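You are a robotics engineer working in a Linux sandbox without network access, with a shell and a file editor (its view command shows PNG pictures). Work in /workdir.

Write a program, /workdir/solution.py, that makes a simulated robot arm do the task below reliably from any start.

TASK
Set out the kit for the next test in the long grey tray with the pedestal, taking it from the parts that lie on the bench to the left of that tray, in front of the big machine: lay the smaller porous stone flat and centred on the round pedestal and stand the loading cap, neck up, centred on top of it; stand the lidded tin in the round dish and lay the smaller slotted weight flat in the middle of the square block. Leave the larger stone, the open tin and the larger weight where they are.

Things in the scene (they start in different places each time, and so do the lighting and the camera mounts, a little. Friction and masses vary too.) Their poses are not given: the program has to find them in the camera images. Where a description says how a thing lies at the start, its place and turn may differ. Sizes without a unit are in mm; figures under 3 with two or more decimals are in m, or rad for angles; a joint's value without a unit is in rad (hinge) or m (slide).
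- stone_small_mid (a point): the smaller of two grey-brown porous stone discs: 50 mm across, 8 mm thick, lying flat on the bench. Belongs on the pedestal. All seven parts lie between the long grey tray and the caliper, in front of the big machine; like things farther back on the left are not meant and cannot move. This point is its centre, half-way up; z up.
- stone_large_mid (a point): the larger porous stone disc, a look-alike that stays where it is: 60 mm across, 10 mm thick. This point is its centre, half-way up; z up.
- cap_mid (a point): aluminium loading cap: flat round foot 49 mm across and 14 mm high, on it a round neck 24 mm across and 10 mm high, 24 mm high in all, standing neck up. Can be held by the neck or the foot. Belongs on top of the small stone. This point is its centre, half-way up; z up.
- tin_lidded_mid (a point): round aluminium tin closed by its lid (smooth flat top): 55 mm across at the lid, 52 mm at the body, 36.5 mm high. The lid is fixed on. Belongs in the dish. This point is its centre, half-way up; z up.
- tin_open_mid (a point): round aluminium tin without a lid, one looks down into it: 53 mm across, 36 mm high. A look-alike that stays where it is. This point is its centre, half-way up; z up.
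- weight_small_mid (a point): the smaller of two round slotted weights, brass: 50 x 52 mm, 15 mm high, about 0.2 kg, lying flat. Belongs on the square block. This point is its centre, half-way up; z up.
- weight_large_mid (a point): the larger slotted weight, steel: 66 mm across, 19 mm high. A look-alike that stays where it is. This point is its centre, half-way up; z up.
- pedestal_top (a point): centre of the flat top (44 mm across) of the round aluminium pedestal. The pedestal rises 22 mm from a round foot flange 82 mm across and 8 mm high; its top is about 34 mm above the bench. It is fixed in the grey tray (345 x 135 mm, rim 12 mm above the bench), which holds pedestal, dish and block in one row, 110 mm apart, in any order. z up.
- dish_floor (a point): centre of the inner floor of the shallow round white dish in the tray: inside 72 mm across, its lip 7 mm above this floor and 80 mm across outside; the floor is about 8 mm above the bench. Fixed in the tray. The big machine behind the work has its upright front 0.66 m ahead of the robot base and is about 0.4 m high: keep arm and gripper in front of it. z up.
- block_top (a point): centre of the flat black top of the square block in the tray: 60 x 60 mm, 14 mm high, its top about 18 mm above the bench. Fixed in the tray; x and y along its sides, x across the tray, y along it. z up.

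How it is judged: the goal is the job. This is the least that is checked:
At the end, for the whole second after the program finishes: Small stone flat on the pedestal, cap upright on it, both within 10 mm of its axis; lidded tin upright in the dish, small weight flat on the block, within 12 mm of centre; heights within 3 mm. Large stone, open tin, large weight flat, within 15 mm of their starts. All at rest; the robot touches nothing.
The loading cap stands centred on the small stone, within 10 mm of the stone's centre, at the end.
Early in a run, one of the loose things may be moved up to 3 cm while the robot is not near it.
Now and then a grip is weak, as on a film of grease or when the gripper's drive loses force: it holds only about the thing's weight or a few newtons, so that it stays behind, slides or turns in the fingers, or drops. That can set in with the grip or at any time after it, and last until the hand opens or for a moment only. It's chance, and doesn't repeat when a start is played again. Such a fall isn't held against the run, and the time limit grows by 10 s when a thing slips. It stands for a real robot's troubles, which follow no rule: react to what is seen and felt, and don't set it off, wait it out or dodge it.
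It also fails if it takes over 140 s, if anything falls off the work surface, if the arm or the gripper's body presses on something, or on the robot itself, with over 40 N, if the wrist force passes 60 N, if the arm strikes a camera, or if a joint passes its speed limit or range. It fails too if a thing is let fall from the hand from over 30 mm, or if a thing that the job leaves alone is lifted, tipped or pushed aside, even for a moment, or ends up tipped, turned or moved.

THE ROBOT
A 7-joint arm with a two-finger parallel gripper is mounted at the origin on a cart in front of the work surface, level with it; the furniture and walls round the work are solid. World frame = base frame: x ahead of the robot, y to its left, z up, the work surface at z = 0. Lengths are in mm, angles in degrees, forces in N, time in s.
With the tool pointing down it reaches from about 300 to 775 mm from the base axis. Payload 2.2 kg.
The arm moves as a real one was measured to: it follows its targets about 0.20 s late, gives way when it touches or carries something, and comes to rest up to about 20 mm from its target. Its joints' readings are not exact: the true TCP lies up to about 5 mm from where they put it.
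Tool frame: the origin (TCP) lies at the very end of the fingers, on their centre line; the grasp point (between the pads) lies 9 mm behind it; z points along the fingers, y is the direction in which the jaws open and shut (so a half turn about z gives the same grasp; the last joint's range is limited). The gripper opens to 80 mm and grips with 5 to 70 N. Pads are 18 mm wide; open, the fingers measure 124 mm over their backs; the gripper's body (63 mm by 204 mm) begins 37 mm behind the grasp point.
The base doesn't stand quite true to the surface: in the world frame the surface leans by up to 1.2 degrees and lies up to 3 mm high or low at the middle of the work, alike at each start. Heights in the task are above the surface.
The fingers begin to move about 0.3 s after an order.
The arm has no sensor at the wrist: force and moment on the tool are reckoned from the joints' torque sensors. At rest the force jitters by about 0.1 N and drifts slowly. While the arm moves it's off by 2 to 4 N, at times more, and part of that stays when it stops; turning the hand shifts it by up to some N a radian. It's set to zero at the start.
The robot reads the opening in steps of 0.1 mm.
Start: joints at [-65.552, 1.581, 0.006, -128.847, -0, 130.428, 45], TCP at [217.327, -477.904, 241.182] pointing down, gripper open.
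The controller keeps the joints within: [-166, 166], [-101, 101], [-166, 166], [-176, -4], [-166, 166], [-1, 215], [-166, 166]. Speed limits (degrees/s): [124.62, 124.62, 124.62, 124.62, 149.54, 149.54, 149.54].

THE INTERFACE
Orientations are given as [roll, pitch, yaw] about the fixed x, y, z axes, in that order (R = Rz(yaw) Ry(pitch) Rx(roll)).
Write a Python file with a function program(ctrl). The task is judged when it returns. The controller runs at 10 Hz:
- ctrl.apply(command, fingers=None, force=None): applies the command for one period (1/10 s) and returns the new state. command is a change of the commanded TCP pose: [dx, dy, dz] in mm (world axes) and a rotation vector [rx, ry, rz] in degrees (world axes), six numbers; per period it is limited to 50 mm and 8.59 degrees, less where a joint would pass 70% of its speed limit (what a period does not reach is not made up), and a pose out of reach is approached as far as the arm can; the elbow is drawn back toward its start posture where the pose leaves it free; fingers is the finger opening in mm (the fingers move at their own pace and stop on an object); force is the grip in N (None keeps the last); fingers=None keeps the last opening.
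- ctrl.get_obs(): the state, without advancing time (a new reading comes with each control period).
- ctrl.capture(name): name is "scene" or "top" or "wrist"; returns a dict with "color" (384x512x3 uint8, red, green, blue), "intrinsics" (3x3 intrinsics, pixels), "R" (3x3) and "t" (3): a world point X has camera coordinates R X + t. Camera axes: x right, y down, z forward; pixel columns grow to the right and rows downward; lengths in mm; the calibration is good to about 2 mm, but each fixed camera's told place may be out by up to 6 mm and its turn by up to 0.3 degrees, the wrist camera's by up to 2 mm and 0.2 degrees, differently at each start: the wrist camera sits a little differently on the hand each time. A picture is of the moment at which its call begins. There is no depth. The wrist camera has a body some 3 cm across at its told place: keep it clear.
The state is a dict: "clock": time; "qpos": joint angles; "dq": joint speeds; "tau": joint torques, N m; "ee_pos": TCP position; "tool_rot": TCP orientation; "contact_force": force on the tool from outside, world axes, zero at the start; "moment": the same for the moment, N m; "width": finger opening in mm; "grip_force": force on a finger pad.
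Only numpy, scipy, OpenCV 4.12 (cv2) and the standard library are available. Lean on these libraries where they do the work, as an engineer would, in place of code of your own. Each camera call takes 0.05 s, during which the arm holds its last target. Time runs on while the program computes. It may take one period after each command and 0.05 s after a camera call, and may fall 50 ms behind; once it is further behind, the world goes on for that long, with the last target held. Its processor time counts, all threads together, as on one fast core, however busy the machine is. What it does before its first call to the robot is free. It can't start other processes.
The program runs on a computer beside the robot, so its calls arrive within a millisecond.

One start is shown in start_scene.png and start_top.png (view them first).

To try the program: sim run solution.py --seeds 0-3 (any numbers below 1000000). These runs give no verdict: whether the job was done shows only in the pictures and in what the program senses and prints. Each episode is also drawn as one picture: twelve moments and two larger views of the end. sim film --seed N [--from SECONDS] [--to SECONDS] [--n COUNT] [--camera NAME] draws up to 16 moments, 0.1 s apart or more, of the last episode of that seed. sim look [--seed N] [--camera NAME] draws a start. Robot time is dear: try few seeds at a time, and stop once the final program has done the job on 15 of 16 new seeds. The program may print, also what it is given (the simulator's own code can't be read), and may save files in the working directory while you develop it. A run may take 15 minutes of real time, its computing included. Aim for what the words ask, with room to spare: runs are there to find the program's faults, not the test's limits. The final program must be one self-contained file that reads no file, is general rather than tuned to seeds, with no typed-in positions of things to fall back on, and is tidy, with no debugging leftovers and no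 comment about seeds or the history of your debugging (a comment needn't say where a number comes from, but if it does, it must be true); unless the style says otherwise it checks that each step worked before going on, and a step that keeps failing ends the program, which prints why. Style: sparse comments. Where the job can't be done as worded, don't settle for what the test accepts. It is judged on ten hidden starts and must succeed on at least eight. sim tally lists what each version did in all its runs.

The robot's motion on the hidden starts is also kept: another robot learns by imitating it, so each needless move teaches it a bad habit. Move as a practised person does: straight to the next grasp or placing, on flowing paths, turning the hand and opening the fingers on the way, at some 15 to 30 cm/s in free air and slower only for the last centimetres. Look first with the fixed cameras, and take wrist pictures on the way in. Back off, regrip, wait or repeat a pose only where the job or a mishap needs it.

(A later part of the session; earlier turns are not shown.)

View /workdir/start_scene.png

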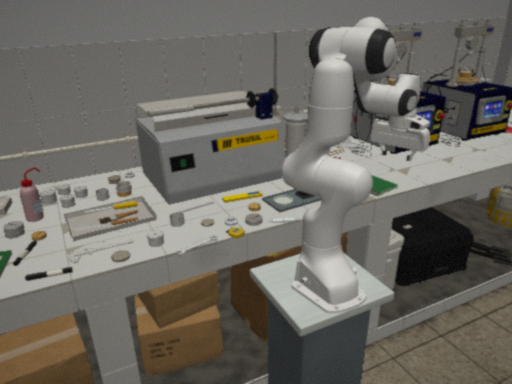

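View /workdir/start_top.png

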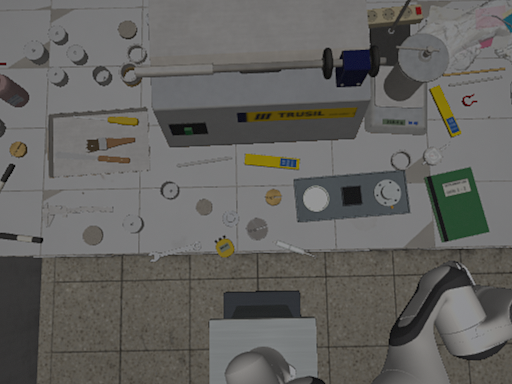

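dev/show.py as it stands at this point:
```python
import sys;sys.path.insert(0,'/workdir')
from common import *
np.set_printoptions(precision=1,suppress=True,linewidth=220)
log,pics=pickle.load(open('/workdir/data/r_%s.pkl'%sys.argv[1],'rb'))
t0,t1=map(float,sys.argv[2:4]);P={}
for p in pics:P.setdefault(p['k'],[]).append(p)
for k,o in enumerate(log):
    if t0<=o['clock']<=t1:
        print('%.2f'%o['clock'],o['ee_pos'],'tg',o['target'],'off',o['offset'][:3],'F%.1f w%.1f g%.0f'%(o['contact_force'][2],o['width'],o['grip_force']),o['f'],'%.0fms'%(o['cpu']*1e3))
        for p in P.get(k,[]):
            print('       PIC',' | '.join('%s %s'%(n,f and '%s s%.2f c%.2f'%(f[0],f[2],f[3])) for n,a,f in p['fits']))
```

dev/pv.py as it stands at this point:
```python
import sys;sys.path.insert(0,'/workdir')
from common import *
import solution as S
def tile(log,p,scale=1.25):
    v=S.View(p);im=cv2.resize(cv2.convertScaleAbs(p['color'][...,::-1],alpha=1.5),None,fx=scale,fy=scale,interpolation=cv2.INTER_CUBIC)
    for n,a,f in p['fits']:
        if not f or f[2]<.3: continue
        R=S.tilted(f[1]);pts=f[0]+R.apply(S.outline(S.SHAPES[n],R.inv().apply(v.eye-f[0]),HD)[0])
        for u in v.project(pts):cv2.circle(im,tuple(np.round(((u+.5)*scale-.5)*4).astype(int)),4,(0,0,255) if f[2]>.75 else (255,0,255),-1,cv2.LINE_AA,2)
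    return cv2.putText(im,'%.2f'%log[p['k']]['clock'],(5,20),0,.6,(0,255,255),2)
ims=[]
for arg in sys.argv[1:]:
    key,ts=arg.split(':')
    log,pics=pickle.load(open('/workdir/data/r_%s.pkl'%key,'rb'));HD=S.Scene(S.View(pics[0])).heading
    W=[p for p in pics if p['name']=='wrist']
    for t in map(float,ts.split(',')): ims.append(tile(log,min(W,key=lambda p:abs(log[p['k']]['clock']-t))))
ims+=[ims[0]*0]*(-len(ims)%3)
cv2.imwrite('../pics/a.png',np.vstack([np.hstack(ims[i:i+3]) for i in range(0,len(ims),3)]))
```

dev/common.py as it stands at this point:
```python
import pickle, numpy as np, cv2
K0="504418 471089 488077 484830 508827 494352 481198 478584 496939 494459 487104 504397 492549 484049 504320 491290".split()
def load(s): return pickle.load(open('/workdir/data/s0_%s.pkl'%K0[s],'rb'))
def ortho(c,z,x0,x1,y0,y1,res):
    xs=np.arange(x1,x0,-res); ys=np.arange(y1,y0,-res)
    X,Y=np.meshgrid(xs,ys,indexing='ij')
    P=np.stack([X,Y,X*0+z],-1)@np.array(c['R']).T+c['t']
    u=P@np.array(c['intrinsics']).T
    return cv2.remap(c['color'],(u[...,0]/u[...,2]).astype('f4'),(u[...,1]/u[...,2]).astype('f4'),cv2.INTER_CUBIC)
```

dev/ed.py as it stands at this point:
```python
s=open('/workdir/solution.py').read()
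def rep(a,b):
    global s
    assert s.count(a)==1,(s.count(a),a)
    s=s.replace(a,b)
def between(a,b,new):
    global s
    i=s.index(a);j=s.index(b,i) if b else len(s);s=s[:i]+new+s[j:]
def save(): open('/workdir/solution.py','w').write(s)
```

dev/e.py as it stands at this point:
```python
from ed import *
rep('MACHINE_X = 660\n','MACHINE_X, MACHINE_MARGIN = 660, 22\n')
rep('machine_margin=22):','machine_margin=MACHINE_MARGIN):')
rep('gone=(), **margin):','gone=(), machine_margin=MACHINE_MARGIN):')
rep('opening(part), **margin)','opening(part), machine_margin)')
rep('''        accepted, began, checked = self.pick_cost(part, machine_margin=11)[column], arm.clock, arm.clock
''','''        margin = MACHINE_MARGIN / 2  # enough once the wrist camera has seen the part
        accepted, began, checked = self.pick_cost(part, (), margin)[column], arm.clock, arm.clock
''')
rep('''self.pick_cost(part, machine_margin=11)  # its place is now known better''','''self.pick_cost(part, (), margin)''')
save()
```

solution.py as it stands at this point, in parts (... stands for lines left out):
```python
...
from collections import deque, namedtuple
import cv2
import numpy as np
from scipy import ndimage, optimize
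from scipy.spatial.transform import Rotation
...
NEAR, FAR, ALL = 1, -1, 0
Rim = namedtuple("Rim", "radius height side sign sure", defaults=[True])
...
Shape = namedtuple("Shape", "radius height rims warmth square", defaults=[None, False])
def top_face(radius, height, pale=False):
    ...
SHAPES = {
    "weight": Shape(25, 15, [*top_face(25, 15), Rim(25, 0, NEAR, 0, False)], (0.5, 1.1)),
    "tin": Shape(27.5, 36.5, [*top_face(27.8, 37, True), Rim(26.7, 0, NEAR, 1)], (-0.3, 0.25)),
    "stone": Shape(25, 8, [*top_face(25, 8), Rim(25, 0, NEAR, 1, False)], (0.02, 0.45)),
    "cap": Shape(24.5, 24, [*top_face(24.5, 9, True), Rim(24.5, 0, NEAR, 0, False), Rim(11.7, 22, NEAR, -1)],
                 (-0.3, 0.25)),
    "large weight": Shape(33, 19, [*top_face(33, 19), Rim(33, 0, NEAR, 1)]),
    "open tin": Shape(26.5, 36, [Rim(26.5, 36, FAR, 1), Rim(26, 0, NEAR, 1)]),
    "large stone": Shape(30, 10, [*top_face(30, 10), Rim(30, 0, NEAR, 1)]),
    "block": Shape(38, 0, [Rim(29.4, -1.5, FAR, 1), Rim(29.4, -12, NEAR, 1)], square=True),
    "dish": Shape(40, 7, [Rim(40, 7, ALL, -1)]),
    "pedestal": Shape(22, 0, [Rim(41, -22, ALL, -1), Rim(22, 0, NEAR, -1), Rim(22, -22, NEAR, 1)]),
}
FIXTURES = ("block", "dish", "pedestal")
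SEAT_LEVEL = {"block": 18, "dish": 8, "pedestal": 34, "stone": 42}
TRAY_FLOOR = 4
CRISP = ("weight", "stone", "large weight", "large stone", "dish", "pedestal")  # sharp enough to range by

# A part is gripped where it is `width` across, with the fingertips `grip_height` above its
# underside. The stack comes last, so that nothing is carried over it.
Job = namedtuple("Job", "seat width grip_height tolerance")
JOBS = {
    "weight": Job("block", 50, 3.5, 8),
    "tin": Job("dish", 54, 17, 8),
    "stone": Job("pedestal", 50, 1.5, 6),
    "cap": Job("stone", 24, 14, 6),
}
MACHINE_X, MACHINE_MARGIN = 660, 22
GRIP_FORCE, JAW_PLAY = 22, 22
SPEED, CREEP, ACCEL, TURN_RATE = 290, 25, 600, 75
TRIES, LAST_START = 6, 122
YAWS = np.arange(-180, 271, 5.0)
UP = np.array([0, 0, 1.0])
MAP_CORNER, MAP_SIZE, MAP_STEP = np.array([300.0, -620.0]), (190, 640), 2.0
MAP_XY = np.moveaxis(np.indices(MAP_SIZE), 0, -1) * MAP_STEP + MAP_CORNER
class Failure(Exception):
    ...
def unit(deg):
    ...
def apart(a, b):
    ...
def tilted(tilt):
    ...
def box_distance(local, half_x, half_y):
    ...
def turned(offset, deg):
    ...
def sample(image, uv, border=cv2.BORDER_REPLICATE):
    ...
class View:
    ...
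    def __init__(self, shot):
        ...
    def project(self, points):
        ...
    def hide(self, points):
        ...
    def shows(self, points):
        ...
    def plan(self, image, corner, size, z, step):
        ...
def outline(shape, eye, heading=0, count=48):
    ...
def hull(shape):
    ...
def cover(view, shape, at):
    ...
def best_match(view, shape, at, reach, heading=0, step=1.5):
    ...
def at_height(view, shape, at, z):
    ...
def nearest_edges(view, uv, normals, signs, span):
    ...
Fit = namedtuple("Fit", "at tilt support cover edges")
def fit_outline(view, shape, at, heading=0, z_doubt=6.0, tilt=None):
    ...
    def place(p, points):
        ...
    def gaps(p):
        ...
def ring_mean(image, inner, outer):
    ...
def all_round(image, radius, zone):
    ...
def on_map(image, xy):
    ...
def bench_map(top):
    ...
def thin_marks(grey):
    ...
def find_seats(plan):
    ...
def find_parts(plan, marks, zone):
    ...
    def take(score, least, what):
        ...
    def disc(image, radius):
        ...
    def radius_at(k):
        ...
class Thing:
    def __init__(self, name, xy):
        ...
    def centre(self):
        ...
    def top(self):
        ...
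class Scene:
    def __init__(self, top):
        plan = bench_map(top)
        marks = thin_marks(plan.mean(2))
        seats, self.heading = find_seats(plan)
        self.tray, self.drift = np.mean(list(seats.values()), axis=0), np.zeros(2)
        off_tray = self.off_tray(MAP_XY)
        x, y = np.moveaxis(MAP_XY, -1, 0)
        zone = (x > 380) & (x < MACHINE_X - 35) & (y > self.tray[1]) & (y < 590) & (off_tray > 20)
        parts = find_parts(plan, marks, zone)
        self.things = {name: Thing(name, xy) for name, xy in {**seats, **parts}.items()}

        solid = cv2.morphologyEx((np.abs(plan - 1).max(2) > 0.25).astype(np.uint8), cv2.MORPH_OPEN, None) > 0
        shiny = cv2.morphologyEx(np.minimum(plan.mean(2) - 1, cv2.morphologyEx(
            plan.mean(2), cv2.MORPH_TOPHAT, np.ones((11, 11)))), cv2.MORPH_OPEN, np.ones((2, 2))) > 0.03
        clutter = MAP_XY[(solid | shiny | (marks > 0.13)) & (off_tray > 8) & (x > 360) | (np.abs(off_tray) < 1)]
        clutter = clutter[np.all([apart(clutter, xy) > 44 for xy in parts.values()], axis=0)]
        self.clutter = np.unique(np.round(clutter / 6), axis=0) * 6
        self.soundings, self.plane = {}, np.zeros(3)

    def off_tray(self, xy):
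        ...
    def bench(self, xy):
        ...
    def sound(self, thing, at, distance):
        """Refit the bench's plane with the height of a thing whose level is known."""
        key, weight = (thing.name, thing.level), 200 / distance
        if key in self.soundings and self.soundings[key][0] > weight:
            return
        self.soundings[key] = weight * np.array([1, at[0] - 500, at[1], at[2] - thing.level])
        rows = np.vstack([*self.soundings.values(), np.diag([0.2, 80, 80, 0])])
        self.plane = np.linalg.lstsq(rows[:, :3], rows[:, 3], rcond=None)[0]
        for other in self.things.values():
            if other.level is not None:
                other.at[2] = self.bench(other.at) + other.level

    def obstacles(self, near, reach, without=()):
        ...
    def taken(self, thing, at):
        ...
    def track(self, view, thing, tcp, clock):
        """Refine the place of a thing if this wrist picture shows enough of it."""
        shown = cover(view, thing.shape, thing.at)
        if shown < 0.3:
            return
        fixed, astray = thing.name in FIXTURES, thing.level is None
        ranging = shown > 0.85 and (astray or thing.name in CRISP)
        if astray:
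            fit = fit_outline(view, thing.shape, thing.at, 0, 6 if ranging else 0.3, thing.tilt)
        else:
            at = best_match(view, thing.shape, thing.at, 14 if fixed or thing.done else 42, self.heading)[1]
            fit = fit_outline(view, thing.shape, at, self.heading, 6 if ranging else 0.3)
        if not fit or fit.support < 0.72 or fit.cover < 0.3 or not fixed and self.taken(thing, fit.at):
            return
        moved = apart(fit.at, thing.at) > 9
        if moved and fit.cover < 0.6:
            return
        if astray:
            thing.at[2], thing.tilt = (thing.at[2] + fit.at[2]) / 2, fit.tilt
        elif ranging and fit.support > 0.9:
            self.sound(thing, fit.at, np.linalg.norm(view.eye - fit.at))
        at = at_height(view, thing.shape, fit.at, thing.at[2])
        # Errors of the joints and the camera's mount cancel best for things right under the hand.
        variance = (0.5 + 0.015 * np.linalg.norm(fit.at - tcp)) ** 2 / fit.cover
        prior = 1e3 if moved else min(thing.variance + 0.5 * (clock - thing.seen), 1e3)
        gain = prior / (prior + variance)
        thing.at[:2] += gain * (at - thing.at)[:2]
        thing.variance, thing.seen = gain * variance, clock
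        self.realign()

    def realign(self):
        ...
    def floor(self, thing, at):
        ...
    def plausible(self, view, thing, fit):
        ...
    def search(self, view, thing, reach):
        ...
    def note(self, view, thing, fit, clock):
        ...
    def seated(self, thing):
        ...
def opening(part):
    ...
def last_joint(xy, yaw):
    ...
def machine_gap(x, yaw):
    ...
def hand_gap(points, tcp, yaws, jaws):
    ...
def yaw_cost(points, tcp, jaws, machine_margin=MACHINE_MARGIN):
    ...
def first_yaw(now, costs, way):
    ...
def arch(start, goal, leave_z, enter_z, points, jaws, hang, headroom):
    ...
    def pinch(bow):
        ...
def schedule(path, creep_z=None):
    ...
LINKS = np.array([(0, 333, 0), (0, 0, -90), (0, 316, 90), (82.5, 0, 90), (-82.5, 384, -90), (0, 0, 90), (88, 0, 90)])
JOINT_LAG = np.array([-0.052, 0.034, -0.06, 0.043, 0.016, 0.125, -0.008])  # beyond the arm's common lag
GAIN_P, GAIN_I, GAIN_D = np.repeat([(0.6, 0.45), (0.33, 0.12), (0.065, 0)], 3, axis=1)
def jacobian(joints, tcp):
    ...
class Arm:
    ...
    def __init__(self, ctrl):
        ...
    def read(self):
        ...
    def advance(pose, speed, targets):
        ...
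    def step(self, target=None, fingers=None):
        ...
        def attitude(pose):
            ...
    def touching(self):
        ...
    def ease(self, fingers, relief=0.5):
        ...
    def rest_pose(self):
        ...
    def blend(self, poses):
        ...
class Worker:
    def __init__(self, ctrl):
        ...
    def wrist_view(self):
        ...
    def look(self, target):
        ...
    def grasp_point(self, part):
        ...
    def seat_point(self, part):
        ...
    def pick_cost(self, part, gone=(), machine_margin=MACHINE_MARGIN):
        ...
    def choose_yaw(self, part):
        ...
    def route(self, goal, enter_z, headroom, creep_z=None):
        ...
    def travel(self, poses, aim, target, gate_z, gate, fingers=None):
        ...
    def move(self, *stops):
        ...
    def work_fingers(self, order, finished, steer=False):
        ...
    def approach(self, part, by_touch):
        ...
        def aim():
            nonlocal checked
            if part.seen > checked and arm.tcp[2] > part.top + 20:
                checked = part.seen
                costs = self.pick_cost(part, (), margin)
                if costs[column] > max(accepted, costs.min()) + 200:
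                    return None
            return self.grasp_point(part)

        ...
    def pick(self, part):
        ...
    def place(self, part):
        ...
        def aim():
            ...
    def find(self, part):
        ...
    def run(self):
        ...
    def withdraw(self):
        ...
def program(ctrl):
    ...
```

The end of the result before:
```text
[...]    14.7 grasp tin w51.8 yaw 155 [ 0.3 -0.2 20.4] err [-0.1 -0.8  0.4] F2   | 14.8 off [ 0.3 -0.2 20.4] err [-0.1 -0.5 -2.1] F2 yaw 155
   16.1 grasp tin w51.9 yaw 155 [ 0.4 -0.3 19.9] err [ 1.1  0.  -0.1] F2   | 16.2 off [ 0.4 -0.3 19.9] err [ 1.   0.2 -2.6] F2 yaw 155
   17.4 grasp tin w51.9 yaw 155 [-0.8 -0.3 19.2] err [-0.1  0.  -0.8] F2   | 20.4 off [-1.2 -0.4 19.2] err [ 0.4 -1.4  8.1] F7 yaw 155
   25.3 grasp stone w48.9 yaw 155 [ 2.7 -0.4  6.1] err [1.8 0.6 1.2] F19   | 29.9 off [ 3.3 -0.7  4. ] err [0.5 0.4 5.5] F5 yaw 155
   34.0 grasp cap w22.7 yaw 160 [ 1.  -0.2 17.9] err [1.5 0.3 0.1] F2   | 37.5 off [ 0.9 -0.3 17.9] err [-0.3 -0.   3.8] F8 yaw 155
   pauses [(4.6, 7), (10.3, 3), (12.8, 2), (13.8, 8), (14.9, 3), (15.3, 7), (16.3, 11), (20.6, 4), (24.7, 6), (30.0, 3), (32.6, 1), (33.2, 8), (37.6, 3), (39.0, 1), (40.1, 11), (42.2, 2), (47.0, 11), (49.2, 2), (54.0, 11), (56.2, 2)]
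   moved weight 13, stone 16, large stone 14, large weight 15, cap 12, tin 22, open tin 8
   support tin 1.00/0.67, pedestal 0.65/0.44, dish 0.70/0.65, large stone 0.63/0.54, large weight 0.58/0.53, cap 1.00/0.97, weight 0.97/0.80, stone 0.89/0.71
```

```bash
cd /workdir/dev; export OMP_NUM_THREADS=1; python3 show.py 493525 0 12 | grep -B1 'PIC .' | grep -v '^--' | cut -c1-230; python3 pv.py 493525:1.5,3.2,4.0,8.5,9.3,10.6,29,30.3,37.9
```

View /workdir/pics/a.png

```text
2.15 [ 373.3 -120.5  176.1] tg [387.5 -69.4 162.6  44.4] off [4.2 8.7 3. ] F0.4 w72.0 g0 72 0ms
       PIC tin [420.6  -1.4   0. ] s0.37 c1.00 | pedestal [ 511.6 -248.    30.9] s0.41 c1.00
2.50 [392.2 -42.1 158.9] tg [403.   10.7 147.8  66.9] off [ 4.6 10.8 -1.1] F1.5 w72.0 g0 72 0ms
       PIC tin None | dish [ 530.7 -141.2    9.2] s0.64 c1.00 | pedestal [ 511.2 -254.8   29.7] s0.35 c0.96
3.15 [414.9 119.1 129.1] tg [415.6 170.7 118.2 111.8] off [ 5.  13.9 -4.7] F1.3 w72.0 g0 72 0ms
       PIC large stone [551.2 242.2  -3. ] s0.52 c0.65 | large weight [478.5 163.2  -0. ] s0.52 c1.00 | cap [577.  127.3  -0. ] s0.21 c1.00
3.50 [418.4 197.6 112.2] tg [415.5 249.1  96.8 127.8] off [ 3.9 13.  -5. ] F1.2 w72.0 g0 72 0ms
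       PIC weight [416.4 327.9   0. ] s0.64 c0.66 | large stone [557.7 232.7  -1.4] s0.55 c1.00 | large weight [483.1 162.7  -5.5] s0.58 c0.91
3.85 [414.7 276.5  84.3] tg [414.3 301.9  56.8 130. ] off [ 2.4 11.6 -7.1] F1.7 w72.0 g0 72 0ms
       PIC weight [420.4 325.   -1.5] s0.81 c1.00
5.30 [420.3 325.4   5.9] tg [419.9 325.    6.5 130. ] off [ 2.9  6.4 -0.1] F4.3 w48.7 g22 0 0ms
       PIC weight [421.  323.5   2.5] s0.97 c0.72
7.85 [ 466.3 -190.    65.4] tg [ 470.7 -245.1   64.2  130. ] off [ 5.6 -9.4 -0.6] F-1.7 w48.7 g22 None 0ms
       PIC weight [ 467.2 -192.    61.7] s0.97 c0.72
8.20 [ 474.6 -271.4   63. ] tg [ 476.6 -312.8   61.1  130. ] off [ 4.2 -8.1 -1. ] F-1.4 w48.7 g22 None 2ms
       PIC weight [ 475.6 -273.5   59. ] s0.90 c0.72
8.55 [ 478.  -332.2   57.2] tg [ 480.2 -355.3   50.   130. ] off [ 3.3 -7.2 -0.9] F-1.3 w48.7 g22 None 0ms
       PIC weight [ 478.9 -334.1   53.5] s0.97 c0.72 | pedestal [ 509. -257.   27.] s0.65 c1.00
8.90 [ 479.4 -362.6   40.5] tg [ 481.1 -365.9   32.   130. ] off [ 3.7 -4.3 -0. ] F-1.1 w48.7 g22 None 0ms
       PIC weight [ 480.2 -364.5   36.7] s0.97 c0.72 | block [ 485.  -362.2   18. ] s0.96 c0.51 | pedestal [ 508.4 -255.7   26.1] s1.00 c0.81
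9.25 [ 481.1 -363.3   27.7] tg [ 483.9 -360.7   27.9  130. ] off [ 5.6 -2.8  2.9] F-0.3 w48.7 g22 None 0ms
       PIC weight [ 481.1 -364.7   25.8] s0.79 c0.62 | block [ 485.3 -361.7   18. ] s0.98 c0.48
10.60 [ 485.8 -360.6   14.7] tg [ 484.8 -360.3   13.8  130. ] off [ 7.3 -3.9  2.1] F1.8 w54.9 g0 72 0ms
       PIC weight [ 485.7 -361.5   10.3] s0.97 c0.81 | block [ 485.3 -361.6   18. ] s1.00 c0.42
11.95 [ 466.5 -218.    89. ] tg [ 461.  -164.5   91.9  145.6] off [-4.1  9.9  4.8] F0.9 w76.0 g0 76 0ms
       PIC dish [ 528.5 -142.1    6.1] s0.76 c0.93 | pedestal [ 510.6 -252.8   28.4] s0.53 c1.00
```

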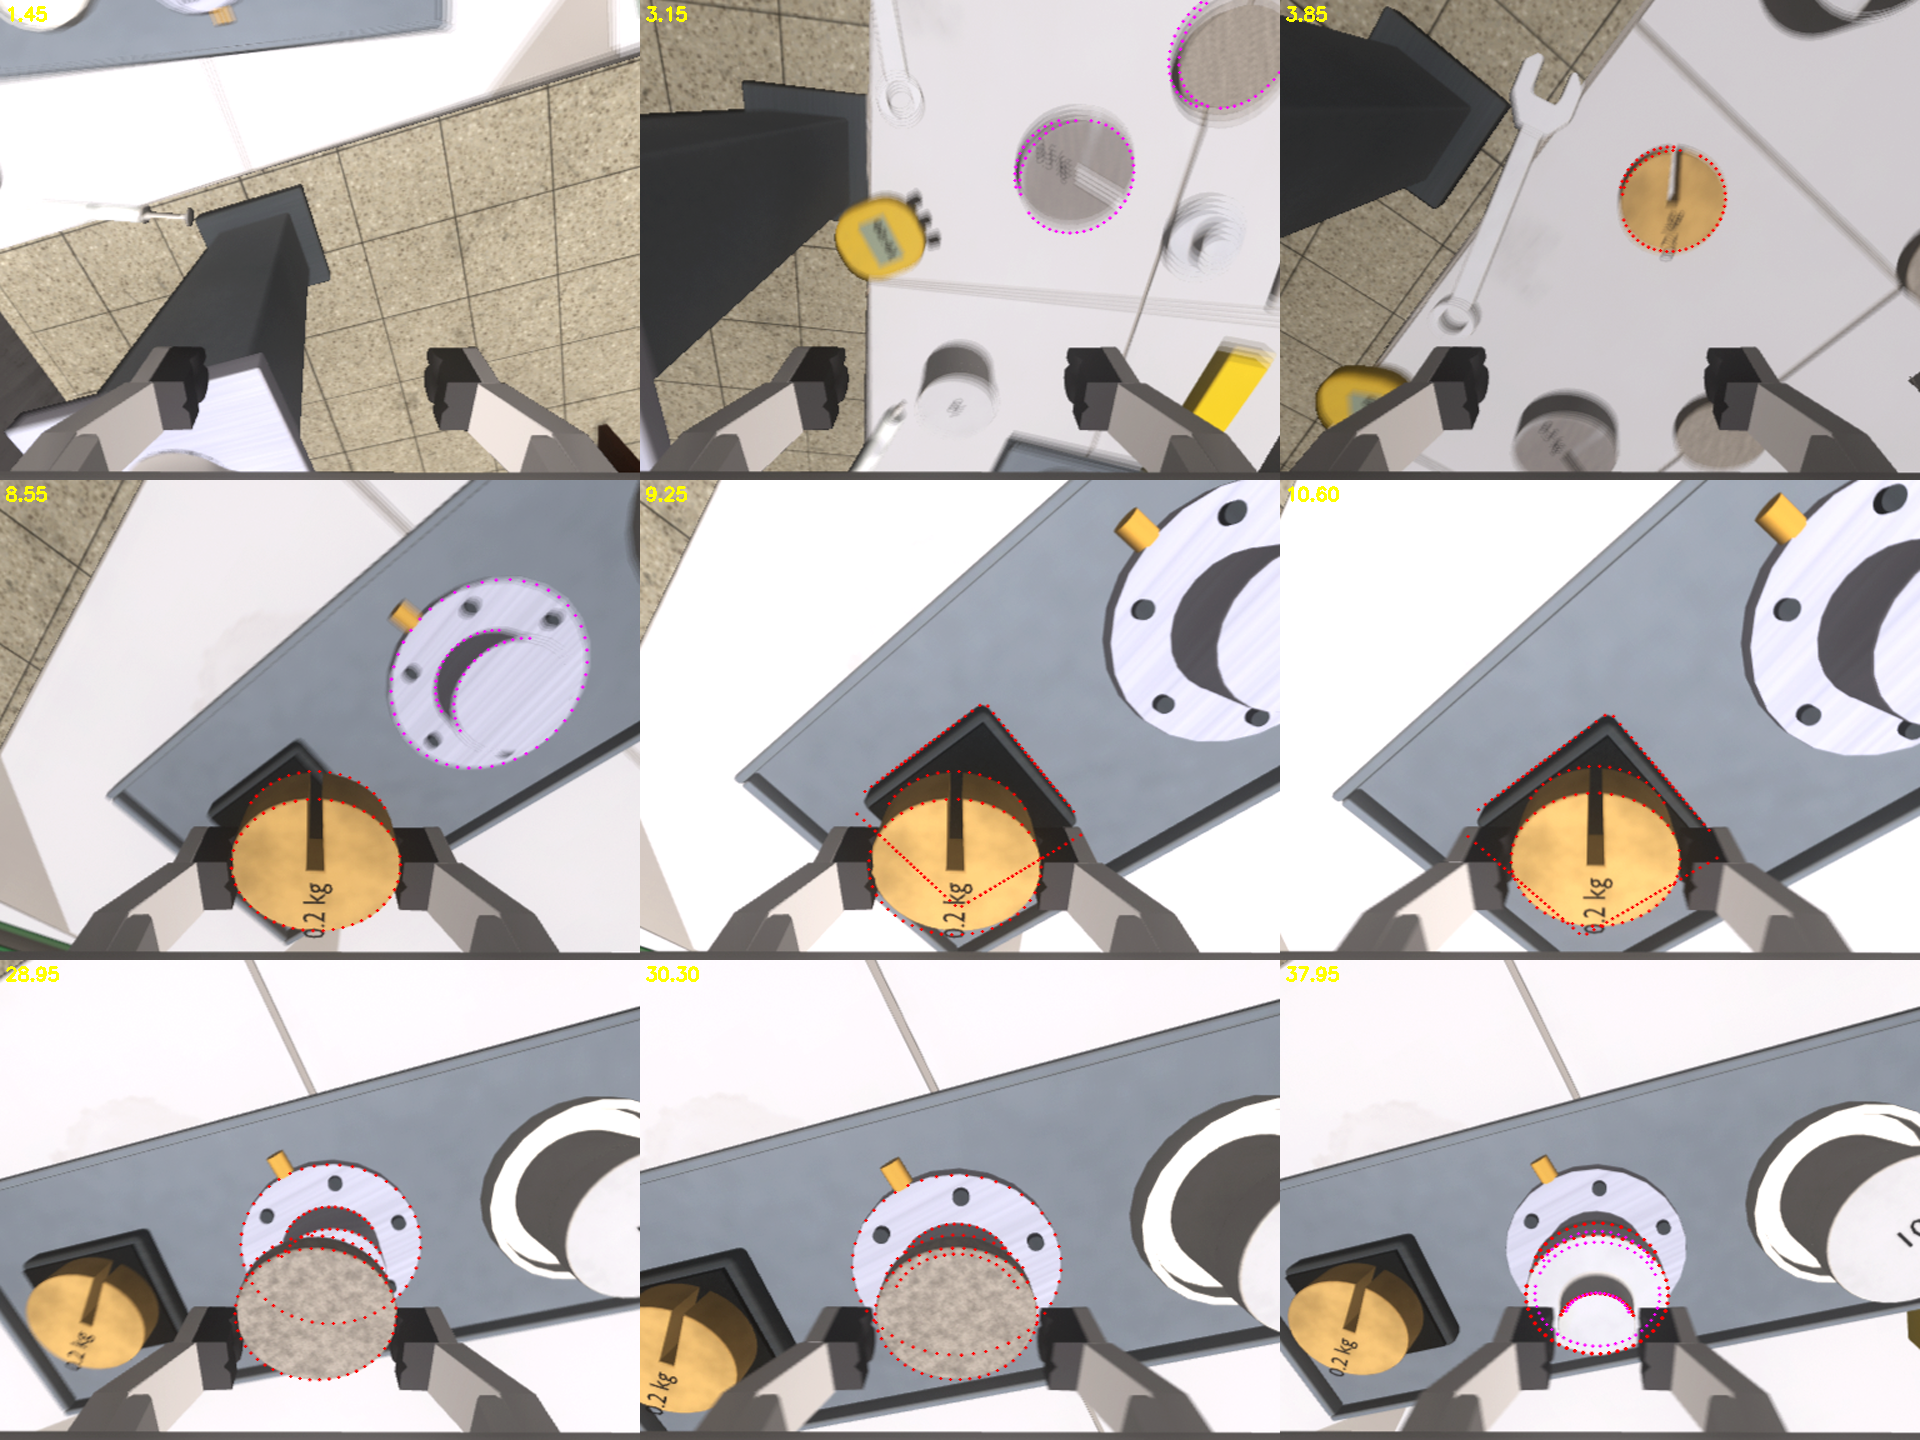

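```bash
cd /workdir/dev; export OMP_NUM_THREADS=1; cat > t11.py <<'E'
import sys;sys.path.insert(0,'/workdir')
from common import *
import solution as S,glob
np.set_printoptions(precision=1,suppress=True,linewidth=220)
for f in sorted(glob.glob('../data/r_*')+glob.glob('../old/r_*')):
    log,pics=pickle.load(open(f,'rb'))
    pl=log[-1]['plane'];fast=[];out=[]
    for p in pics[1:-2]:
        k=p['k'];v=np.linalg.norm(log[k]['ee_pos']-log[k-1]['ee_pos'])/(log[k]['clock']-log[k-1]['clock'])
        if v>180: fast+=[x[2][2] for x in p['fits'] if x[2] and x[0] in('large stone','large weight','dish') and x[2][3]>.85]
    for k in range(1,len(log)):
        a,b=log[k-1],log[k]
        if a['held'] and not b['held']:
            n=a['held'];seat=S.JOBS[n].seat;o=log[min(k+2,len(log)-1)]
            if S.apart(o['ee_pos'],o['things'][seat])<6:
                out.append('%s %.1f'%(n,a['ee_pos'][2]-a['grasp'][2]-S.SEAT_LEVEL[seat]-(pl[0]+(o['ee_pos'][:2]-(500,0))@pl[1:])))
    print(f[-10:-4],pl*[1,1e3,1e3],'bias %.1f'%log[-1]['bias'],'fast support %.2f'%np.median(fast),'top mean %.0f'%pics[0]['color'].mean(),out)
E
python3 t11.py; python3 show.py 493525 37 45 | grep -B1 'PIC .' | grep -v '^--' | cut -c1-420
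```

```text
487104 [-4.   7.3 15.2] bias 3.7 fast support 0.98 top mean 115 ['weight 13.5', 'weight 0.0', 'tin -0.4', 'stone 17.6', 'stone 1.1', 'cap 9.0']
493525 [0. 0. 0.] bias 3.7 fast support 0.63 top mean 115 ['weight -6.9', 'tin -1.3', 'stone -6.0', 'cap -6.8']
494459 [-2.6  4.1 15.6] bias 3.0 fast support 0.98 top mean 104 ['weight 10.7', 'weight 0.9', 'tin 29.1']
504397 [-4.2 11.9 14.5] bias 3.5 fast support 0.84 top mean 108 ['weight 0.6', 'tin -0.2', 'stone 31.7', 'stone 3.2', 'cap 34.2']
471089 [-3.5  9.6 16. ] bias 2.9 fast support 0.98 top mean 107 ['weight 1.8', 'weight 2.4', 'tin 6.3', 'stone -0.2', 'cap 1.8']
478584 [-2.8  1.9 14.9] bias 3.6 fast support 0.97 top mean 105 ['weight 0.2', 'tin 3.2', 'stone 0.5', 'cap -0.3']
481198 [-1.4  8.8 16.5] bias 2.1 fast support 0.96 top mean 102 ['weight 0.8', 'tin 1.0', 'stone 0.3', 'cap 0.2']
484830 [-2.8 -0.9 17.5] bias 2.6 fast support 0.99 top mean 108 ['weight 1.1', 'tin 2.6', 'stone 1.7', 'cap 1.3']
488077 [-3.3  0.5 17.1] bias 3.9 fast support 0.96 top mean 111 ['weight 1.4', 'tin 5.2', 'stone 1.6', 'cap 0.6']
494352 [-3.9  6.5 15.6] bias 3.4 fast support 1.00 top mean 104 ['weight 1.1', 'tin -0.9', 'stone 0.4', 'cap -0.5']
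496939 [-2.8 10.5 14.5] bias 3.7 fast support 0.93 top mean 108 ['weight 2.5', 'tin -1.8', 'stone -0.4', 'cap -0.4']
504418 [-3.2  6.9 18.2] bias 3.4 fast support 0.95 top mean 110 ['weight 1.9', 'stone 2.4', 'cap 2.5']
508827 [-4.8  2.5 15.9] bias 3.7 fast support 0.93 top mean 105 ['weight -0.6', 'tin -2.1', 'stone 1.1', 'cap -0.8']
37.95 [ 507.3 -252.6   53.6] tg [ 505.9 -252.1   53.1  155. ] off [ 7.7 -2.   2.6] F1.2 w28.9 g0 46 0ms
       PIC cap [ 505.5 -252.2   36.3] s0.97 c0.76 | cap [ 505.5 -252.1   36.4] s0.97 c0.75 | cap [ 505.5 -252.2   36.5] s0.97 c0.75 | cap [ 514.6 -256.5   22.3] s0.39 c0.79 | cap None
39.10 [ 503.1 -251.7  116.5] tg [ 504.7 -252.   120.   155. ] off [-4.   1.1  1.9] F-0.3 w46.0 g0 None 0ms
       PIC cap [ 505.2 -253.    35.8] s1.00 c1.00 | cap [ 505.2 -252.9   35.9] s1.00 c1.00 | cap [ 505.2 -253.    35.9] s1.00 c1.00 | cap [ 508.8 -254.6   26.7] s1.00 c1.00 | cap [ 505.8 -253.1   34.7] s1.00 c1.00 | cap [ 499.8 -170.6   57. ] s0.57 c1.00 | cap [ 499.5 -171.3   64.8] s0.66 c1.00 | cap [ 500.4 -169.8   55. ] s0.57 c1.00 | cap [ 502.1 -171.    50.7] s0.47 c1.00 | cap None | cap None | cap None | cap Non
39.47 [ 503.2 -251.8  117. ] tg [ 504.8 -252.1  120.8  155. ] off [-3.4  1.   2.1] F-0.1 w46.0 g0 None 329ms
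       PIC cap [ 505.9 -253.2   34.2] s1.00 c1.00
39.82 [ 503.8 -252.2  118.7] tg [ 505.3 -252.8  108.   155. ] off [-2.1  0.9  4.6] F-0.2 w46.0 g0 None 0ms
       PIC cap [ 505.9 -253.3   34.1] s1.00 c1.00
40.17 [ 504.  -252.9   99.8] tg [ 505.5 -253.    82.4  155. ] off [-0.4  0.5 -0.9] F0.5 w46.0 g0 None 0ms
       PIC cap [ 505.3 -252.7   34. ] s1.00 c1.00
40.52 [ 504.1 -252.1   77.1] tg [ 505.5 -253.    82.4  155. ] off [ 2.8 -0.6  3.4] F0.8 w46.0 g0 None 0ms
       PIC cap [ 506.4 -252.9   35.2] s1.00 c1.00
40.87 [ 508.5 -254.8   82.8] tg [ 505.5 -253.    82.4  155. ] off [0.5 0.4 4.6] F0.7 w46.0 g0 None 0ms
       PIC cap [ 505.6 -252.5   35.1] s1.00 c1.00
41.22 [ 507.4 -253.7   82.2] tg [ 505.5 -253.    82.4  155. ] off [-1.7  1.6  4.4] F0.5 w46.0 g0 None 0ms
       PIC cap [ 505.8 -252.7   35. ] s1.00 c1.00
41.37 [ 506.8 -253.8   81.8] tg [ 505.5 -253.    82.4  155. ] off [-2.4  1.8  4.5] F-0.1 w46.0 g0 None 17ms
       PIC cap [ 505.3 -252.4   36.1] s1.00 c1.00 | cap [ 505.4 -252.5   36. ] s1.00 c1.00 | cap [ 505.5 -252.5   35.9] s1.00 c1.00 | cap [ 505.4 -252.5   35.9] s1.00 c1.00 | cap [ 505.3 -252.4   36.2] s1.00 c1.00
42.42 [ 503.7 -252.1  119. ] tg [ 505.5 -253.   120.   155. ] off [-4.5  2.6  3.6] F-0.1 w46.0 g0 None 1ms
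       PIC cap [ 505.3 -253.    35.5] s1.00 c1.00 | cap [ 505.2 -253.    35.7] s1.00 c1.00 | cap [ 505.4 -253.    35.6] s1.00 c1.00 | cap [ 514.2 -256.9   12.6] s0.50 c1.00 | cap [ 505.3 -253.    35.7] s1.00 c1.00 | cap [ 500.4 -169.3   55.7] s0.54 c1.00 | cap [ 499.5 -171.    66.4] s0.66 c1.00 | cap [ 502.8 -169.    50.9] s0.43 c1.00 | cap [ 502.5 -170.6   51.7] s0.54 c1.00 | cap None | cap None | cap None | cap Non
43.77 [ 561.4 -282.1  145. ] tg [ 562.9 -282.6  150.   155. ] off [ 4.5 -2.5 -2.5] F0.3 w46.0 g0 None 0ms
       PIC cap None | cap None | cap None | cap [ 522.3 -176.1   45. ] s0.40 c1.00 | cap [ 521.7 -178.4   52.5] s0.59 c1.00 | cap None | cap None | cap [ 521.5 -176.3   46.1] s0.34 c1.00 | cap [ 521.2 -177.4   46. ] s0.54 c1.00 | cap None | cap None | cap None | cap None | cap [ 486.3 -352.9   52.4] s0.10 c1.00 | cap [ 488.  -353.8   51.4] s0.22 c1.00 | cap [ 592.8 -213.2   44.9] s0.15 c1.00 | cap [ 595.5 -214.8   42
```

```bash
cd /workdir/dev; export OMP_NUM_THREADS=1; cat > e.py <<'E'
from ed import *
rep('''TRAY_FLOOR = 4
''','''TRAY_FLOOR = 4
BENCH_PLANE = np.array([-3.3, 0.006, 0.016])  # calibration of base to bench: height at (500, 0), slopes in x and y
''')
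rep('''self.soundings, self.plane = {}, np.zeros(3)
''','''self.soundings, self.plane = {}, BENCH_PLANE
        self.settle()
''')
rep('''        rows = np.vstack([*self.soundings.values(), np.diag([0.2, 80, 80, 0])])
        self.plane = np.linalg.lstsq(rows[:, :3], rows[:, 3], rcond=None)[0]
        for other in self.things.values():
            if other.level is not None:
                other.at[2] = self.bench(other.at) + other.level
''','''        prior = np.diag([0.5, 200, 250]) @ np.c_[np.eye(3), BENCH_PLANE]
        rows = np.vstack([*self.soundings.values(), prior])
        self.plane = np.linalg.lstsq(rows[:, :3], rows[:, 3], rcond=None)[0]
        self.settle()

    def settle(self):
        for thing in self.things.values():
            if thing.level is not None:
                thing.at[2] = self.bench(thing.at) + thing.level
''')
rep('''14 if fixed or thing.done else 42''','''18 if fixed or thing.done else 42''')
rep('''        if moved and fit.cover < 0.6:''','''        if moved and fit.cover < 0.6 and not (fixed and thing.seen < 0):''')
rep('''            if part.seen > checked and arm.tcp[2] > part.top + 20:''','''            if part.seen > checked:''')
save()
E
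python3 e.py; awk 'length>120' ../solution.py; python3 show.py 493525 11 14.8 | cut -c1-200;  python3 show.py 493525 22.5 25.5 | cut -c1-200; python3 show.py 493525 31 34 | cut -c1-200
```

```text
11.05 [ 488.2 -362.3   18.2] tg [ 484.5 -357.4   41.8  130.1] off [ 4.6 -2.5  2.5] F0.9 w72.0 g0 None 0ms
11.15 [ 490.2 -363.1   25.9] tg [ 483.8 -352.1   55.   130.4] off [ 3.5 -1.6  4.8] F-1.1 w72.0 g0 None 0ms
11.25 [ 491.1 -361.7   39.3] tg [ 482.6 -341.9   67.1  131.1] off [1.6 0.2 7.4] F-1.2 w72.0 g0 None 0ms
11.35 [ 489.7 -355.9   55.6] tg [ 480.6 -325.9   77.1  132.3] off [-0.7  2.7  9. ] F0.0 w72.0 g0 None 0ms
11.45 [ 486.5 -344.5   70.1] tg [ 478.  -304.2   84.3  134.1] off [-2.9  5.7  8.8] F0.9 w72.0 g0 76 0ms
11.55 [ 481.6 -325.7   79.7] tg [ 474.9 -278.5   88.7  136.2] off [-4.4  8.8  7.2] F0.4 w72.0 g0 76 0ms
11.65 [ 476.5 -300.4   84.5] tg [ 471.5 -250.6   90.9  138.5] off [-5.  11.   5.5] F0.2 w72.0 g0 76 0ms
11.75 [ 473.2 -272.7   86.8] tg [ 468.  -222.    91.8  140.9] off [-4.8 11.6  4.5] F0.6 w75.3 g0 76 0ms
11.85 [ 470.3 -244.9   88.1] tg [ 464.5 -193.3   91.9  143.2] off [-4.4 11.   4.4] F1.4 w75.9 g0 76 0ms
11.95 [ 466.5 -218.    89. ] tg [ 461.  -164.5   91.9  145.6] off [-4.1  9.9  4.8] F0.9 w76.0 g0 76 0ms
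       PIC dish [ 528.5 -142.1    6.1] s0.76 c0.93 | pedestal [ 510.6 -252.8   28.4] s0.53 c1.00
12.10 [ 460.  -179.4   90.4] tg [ 457.7 -134.8   91.5  147.9] off [-3.6  9.   5.5] F0.6 w76.0 g0 76 25ms
12.20 [ 456.4 -157.9   91.5] tg [ 454.4 -106.4   90.4  150.2] off [-2.5  7.8  6.1] F1.2 w76.0 g0 76 2ms
12.30 [ 454.3 -133.9   91.7] tg [451.4 -80.5  87.8 152.2] off [-1.2  8.1  6.2] F1.7 w76.0 g0 76 0ms
       PIC tin None
12.45 [452.6 -93.7  89.6] tg [448.7 -58.   83.3 153.7] off [-0.3  8.9  6. ] F1.2 w76.0 g0 76 17ms
12.55 [450.7 -73.1  87.2] tg [446.5 -40.   76.6 154.5] off [-0.   7.6  5.6] F1.0 w76.0 g0 76 0ms
12.65 [448.  -56.7  83.7] tg [444.9 -27.   67.5 154.9] off [0.1 6.3 5. ] F0.8 w76.0 g0 76 0ms
       PIC tin None
12.80 [444.6 -37.9  77.5] tg [444.  -19.1  56.7 155. ] off [0.3 5.7 4. ] F0.6 w76.0 g0 76 13ms
12.90 [444.1 -28.3  71.6] tg [444.  -19.1  56.7 155. ] off [0.8 5.8 2.1] F1.3 w76.0 g0 76 0ms
13.00 [442.6 -20.2  63.8] tg [444.  -19.1  56.7 155. ] off [1.1 5.6 0.2] F1.0 w76.0 g0 76 0ms
       PIC tin [426.4  -3.9  -0.1] s0.88 c1.00
13.15 [439.4 -16.   56.3] tg [435.7 -14.4  56.7 155. ] off [ 1.7  4.6 -0.5] F2.3 w76.0 g0 76 14ms
13.25 [439.  -16.1  55.7] tg [430.8 -11.5  56.7 155. ] off [2.8 3.8 0.1] F2.4 w76.0 g0 76 0ms
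13.35 [438.2 -14.9  55.2] tg [428.1  -6.4  45.3 155. ] off [2.9 3.8 0.5] F1.4 w76.0 g0 76 0ms
13.45 [435.7 -10.8  53.2] tg [427.   -4.6  35.2 155. ] off [2.  4.5 0.3] F2.4 w76.0 g0 76 0ms
13.55 [431.5  -5.2  47.6] tg [426.6  -4.1  27.7 155. ] off [ 0.9  4.7 -1. ] F2.2 w76.0 g0 76 1ms
13.65 [427.6  -1.4  38.6] tg [426.5  -3.9  23.2 155. ] off [ 0.4  3.9 -2.5] F2.0 w76.0 g0 76 0ms
13.75 [424.5  -1.1  29.3] tg [426.5  -3.9  21.  155. ] off [ 0.6  2.4 -3.3] F0.8 w76.0 g0 76 0ms
13.85 [422.6  -3.2  22.7] tg [426.5  -3.9  20.  155. ] off [ 1.5  1.2 -3. ] F0.9 w76.0 g0 76 0ms
13.95 [423.7  -4.9  20.4] tg [426.5  -3.9  20.  155. ] off [ 2.8  0.9 -2. ] F1.4 w76.0 g0 None 0ms
14.05 [426.1  -5.2  20.9] tg [426.5  -3.9  20.  155. ] off [ 3.7  1.2 -1.2] F0.9 w76.0 g0 0 0ms
14.15 [427.1  -4.3  21.2] tg [426.5  -3.9  20.  155. ] off [ 3.8  1.7 -1.1] F1.5 w76.0 g0 0 0ms
14.25 [426.9  -3.5  21. ] tg [426.5  -3.9  20.  155. ] off [ 3.5  1.9 -1.5] F1.1 w76.0 g0 0 0ms
14.35 [426.6  -3.5  20.7] tg [426.5  -3.9  20.  155. ] off [ 3.4  1.8 -1.9] F0.9 w69.8 g0 0 2ms
14.45 [426.5  -4.1  20.5] tg [426.5  -3.9  20.  155. ] off [ 3.3  1.7 -2.2] F1.1 w60.3 g0 0 0ms
14.55 [426.4  -4.6  20.4] tg [426.5  -3.9  20.  155. ] off [ 3.3  1.7 -2.4] F1.4 w51.9 g22 0 0ms
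14.65 [426.4  -4.7  20.4] tg [426.5  -3.9  20.  155. ] off [ 3.3  2.  -2.6] F1.9 w51.8 g22 0 0ms
       PIC tin [425.9  -5.    0. ] s0.89 c0.52
14.80 [426.4  -4.5  20.4] tg [426.5  -4.   22.5 155. ] off [ 3.3  2.3 -2.8] F1.5 w52.2 g2 None 18ms
22.50 [534.6  58.4  92.9] tg [541.1 116.4  92.  155. ] off [-1.1 10.2  4.5] F-0.4 w72.0 g0 72 0ms
22.60 [535.5  88.4  96.2] tg [542.4 145.3  92.  155. ] off [ 0.2 10.6  4.3] F2.2 w72.0 g0 72 1ms
22.70 [537.5 117.6  98.6] tg [543.7 174.3  92.  155. ] off [ 1.6 10.8  3. ] F1.3 w72.0 g0 72 0ms
22.80 [540.  145.9  98.5] tg [545.  203.2  92.  155. ] off [ 2.8 10.9  0.8] F0.9 w72.0 g0 72 0ms
22.90 [542.2 173.8  96.1] tg [546.3 232.1  91.9 155. ] off [ 3.6 11.4 -1.3] F0.4 w72.0 g0 72 0ms
       PIC large stone [555.7 234.2  -0. ] s0.63 c1.00 | large weight [480.8 167.2  -1.2] s0.76 c1.00 | cap [578.5 127.9  -0. ] s0.50 c1.00
23.05 [545.1 215.2  92.1] tg [547.8 260.7  91.5 155. ] off [ 4.1 12.2 -2.6] F1.6 w72.0 g0 72 42ms
23.15 [546.7 238.   90.6] tg [549.3 288.1  90.2 155. ] off [ 4.3 11.8 -2.6] F0.3 w72.0 g0 72 1ms
23.25 [548.9 261.6  90.8] tg [550.5 313.5  87.1 155. ] off [ 4.3 12.2 -2.3] F1.3 w72.0 g0 72 0ms
       PIC stone [558.1 396.9   3.8] s0.65 c1.00 | large stone [556.9 232.4   0.5] s0.67 c1.00
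23.40 [550.9 299.4  90.6] tg [551.5 335.9  81.6 155. ] off [ 4.  13.1 -2.4] F1.6 w72.0 g0 72 24ms
23.50 [550.9 320.2  87.5] tg [552.3 354.5  73.4 155. ] off [ 3.6 12.3 -3.3] F2.9 w72.0 g0 72 0ms
23.60 [551.1 338.8  81. ] tg [553.  368.8  62.9 155. ] off [ 3.5 11.4 -4.5] F1.9 w72.0 g0 72 2ms
       PIC stone [559.2 394.8   2.6] s0.74 c1.00
23.75 [551.7 361.7  65.9] tg [556.6 381.6  51.  155. ] off [ 3.6 10.5 -5.4] F0.5 w72.0 g0 72 13ms
23.85 [553.4 372.4  55.6] tg [558.8 389.3  39.3 155. ] off [ 4.   9.4 -4.7] F0.9 w72.0 g0 72 1ms
23.95 [556.6 381.6  46.1] tg [559.7 393.   28.8 155. ] off [ 4.5  8.7 -3.5] F-0.1 w72.0 g0 72 1ms
       PIC stone [559.4 393.5   3.5] s0.80 c1.00
24.10 [559.5 391.4  32.3] tg [560.5 393.7  20.3 155. ] off [ 4.4  8.1 -2.4] F1.6 w72.0 g0 72 15ms
24.20 [559.6 394.   24.4] tg [560.9 393.7  13.9 155. ] off [ 4.1  7.2 -1.1] F1.6 w72.0 g0 72 0ms
24.30 [559.2 394.1  17.9] tg [561.  393.6   9.4 155. ] off [4.1 6.5 0.1] F0.5 w72.0 g0 72 0ms
24.40 [559.5 393.3  13.4] tg [561.1 393.5   6.2 155. ] off [4.4 6.2 1.1] F-0.2 w72.0 g0 72 0ms
24.50 [560.3 392.7  10.5] tg [561.1 393.5   3.5 155. ] off [4.8 6.5 1.7] F1.0 w72.0 g0 72 0ms
24.60 [561.  392.8   8.4] tg [561.1 393.5   0.9 155. ] off [5.  6.9 1.7] F18.8 w72.0 g11 72 0ms
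24.70 [561.5 393.3   8.4] tg [561.1 393.5   8.4 155. ] off [5.1 7.3 3.6] F5.7 w71.9 g2 0 2ms
24.80 [561.8 393.6   8.7] tg [561.1 393.5   8.4 155. ] off [5.1 7.3 3.6] F1.0 w72.0 g0 0 0ms
24.90 [562.3 394.1   9.3] tg [561.1 393.5   8.4 155. ] off [5.1 7.3 3.6] F1.4 w72.0 g0 0 0ms
25.00 [562.6 394.3   9.5] tg [561.1 393.5   8.4 155. ] off [5.1 7.3 3.6] F0.8 w65.8 g0 0 0ms
25.10 [562.8 394.2   9.6] tg [561.1 393.5   8.4 155. ] off [5.1 7.3 3.6] F0.7 w56.3 g0 0 0ms
25.20 [562.9 394.1   9.6] tg [561.1 393.5   8.4 155. ] off [5.1 7.3 3.6] F0.4 w48.9 g22 0 0ms
25.30 [562.9 394.1   9.6] tg [561.1 393.5   8.4 155. ] off [5.1 7.3 3.6] F0.7 w48.9 g22 0 0ms
       PIC stone [559.5 394.8   5.8] s0.97 c0.76
25.45 [563.  394.1   9.6] tg [561.1 393.4  10.9 155. ] off [4.5 7.1 3.2] F1.2 w48.9 g22 None 17ms
31.05 [ 518.9 -243.3   68.6] tg [ 518.4 -205.9   84.   155.6] off [0.9 3.4 7.9] F0.1 w72.0 g0 None 0ms
31.15 [ 520.1 -227.6   79.9] tg [ 522.6 -181.2   88.4  156. ] off [-0.8  6.5  7.5] F1.5 w72.0 g0 46 0ms
31.25 [ 521.3 -204.1   86.1] tg [ 527.1 -153.8   90.8  156.4] off [-2.1  9.3  5.9] F2.5 w72.0 g0 46 0ms
31.35 [ 522.9 -176.    88.4] tg [ 531.9 -125.5   91.7  156.8] off [-2.7 10.7  4.4] F1.6 w72.0 g0 46 1ms
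31.45 [ 525.9 -147.8   89.2] tg [536.7 -97.   91.9 157.3] off [-2.6 10.4  3.7] F1.3 w65.8 g0 46 0ms
31.55 [ 530.3 -121.7   90.1] tg [541.5 -68.4  92.  157.7] off [-2.   9.3  3.7] F-0.1 w56.3 g0 46 0ms
31.65 [535.6 -96.3  91.2] tg [546.3 -39.8  92.  158.1] off [-1.4  8.6  4. ] F0.3 w47.9 g0 46 2ms
       PIC 
31.80 [541.4 -56.8  91.7] tg [551.1 -11.3  91.7 158.5] off [-1.   8.8  4.2] F1.1 w46.1 g0 46 6ms
31.90 [543.4 -34.   91.8] tg [555.8  16.9  90.9 159. ] off [-0.4  8.3  4.3] F0.3 w46.0 g0 46 1ms
32.00 [546.5 -10.   93.3] tg [560.3  43.8  88.7 159.3] off [0.9 8.7 4.4] F1.0 w46.0 g0 46 0ms
       PIC cap [576.  128.4  -0. ] s0.69 c1.00
32.15 [555.   28.7  96.1] tg [564.4  68.4  84.4 159.7] off [2.7 9.7 3.7] F1.1 w46.0 g0 46 16ms
32.25 [559.4  50.1  94.3] tg [567.9  89.   77.5 159.9] off [3.5 9.  1.5] F1.4 w46.0 g0 46 0ms
32.35 [562.8  69.3  88. ] tg [570.5 104.8  67.9 160. ] off [ 4.   8.6 -1.2] F1.1 w46.0 g0 46 0ms
       PIC cap [576.8 128.   -0. ] s0.66 c1.00
32.50 [566.6  94.4  72.7] tg [572.3 115.4  56.5 160. ] off [ 4.6  8.4 -3.4] F0.8 w46.0 g0 46 19ms
32.60 [568.7 106.   62.5] tg [573.3 121.2  44.6 160. ] off [ 5.2  7.7 -3.6] F1.7 w46.0 g0 46 0ms
32.70 [571.4 115.1  53.2] tg [573.3 121.2  44.6 160. ] off [ 5.8  7.2 -3.1] F1.0 w46.0 g0 46 1ms
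       PIC cap [577.4 127.2  -0.1] s0.86 c0.98 | large stone [554.1 231.6   0.1] s0.98 c0.77
32.85 [573.3 122.6  43.3] tg [575.4 124.9  34.  160. ] off [ 6.   6.3 -2. ] F1.1 w46.0 g0 46 32ms
32.95 [574.3 124.1  39.9] tg [576.6 126.5  26.1 160. ] off [ 6.   5.4 -0.8] F1.9 w46.0 g0 46 1ms
33.05 [575.4 125.4  35.4] tg [577.  127.   21.2 160. ] off [ 6.   5.  -0.7] F1.8 w46.0 g0 46 0ms
33.15 [576.  126.9  28.8] tg [577.2 127.1  18.8 160. ] off [ 6.   4.9 -1.3] F0.8 w46.0 g0 46 0ms
33.25 [575.8 128.1  21.8] tg [577.3 127.2  18.  160. ] off [ 6.1  4.7 -1.7] F0.0 w46.0 g0 46 0ms
33.35 [575.8 128.4  17.4] tg [577.3 127.2  17.7 160. ] off [ 6.4  4.3 -1.1] F1.6 w46.0 g0 46 0ms
33.45 [576.9 128.   16.8] tg [577.3 127.2  17.7 160. ] off [ 6.8  3.9 -0.1] F1.5 w46.0 g0 0 0ms
33.55 [578.6 127.5  17.7] tg [577.3 127.2  17.7 160. ] off [6.9 3.6 0.6] F1.4 w46.0 g0 0 0ms
33.65 [579.1 127.1  18. ] tg [577.3 127.2  17.7 160. ] off [6.5 3.6 0.6] F1.5 w46.0 g0 0 0ms
33.75 [579.  127.2  18. ] tg [577.3 127.2  17.7 160. ] off [5.9 3.7 0.5] F1.4 w39.8 g0 0 1ms
33.85 [578.9 127.5  18. ] tg [577.3 127.2  17.7 160. ] off [5.4 3.7 0.3] F1.5 w30.2 g0 0 0ms
33.95 [578.9 127.5  17.9] tg [577.3 127.2  17.7 160. ] off [4.9 3.6 0.1] F1.3 w22.7 g21 0 0ms
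```

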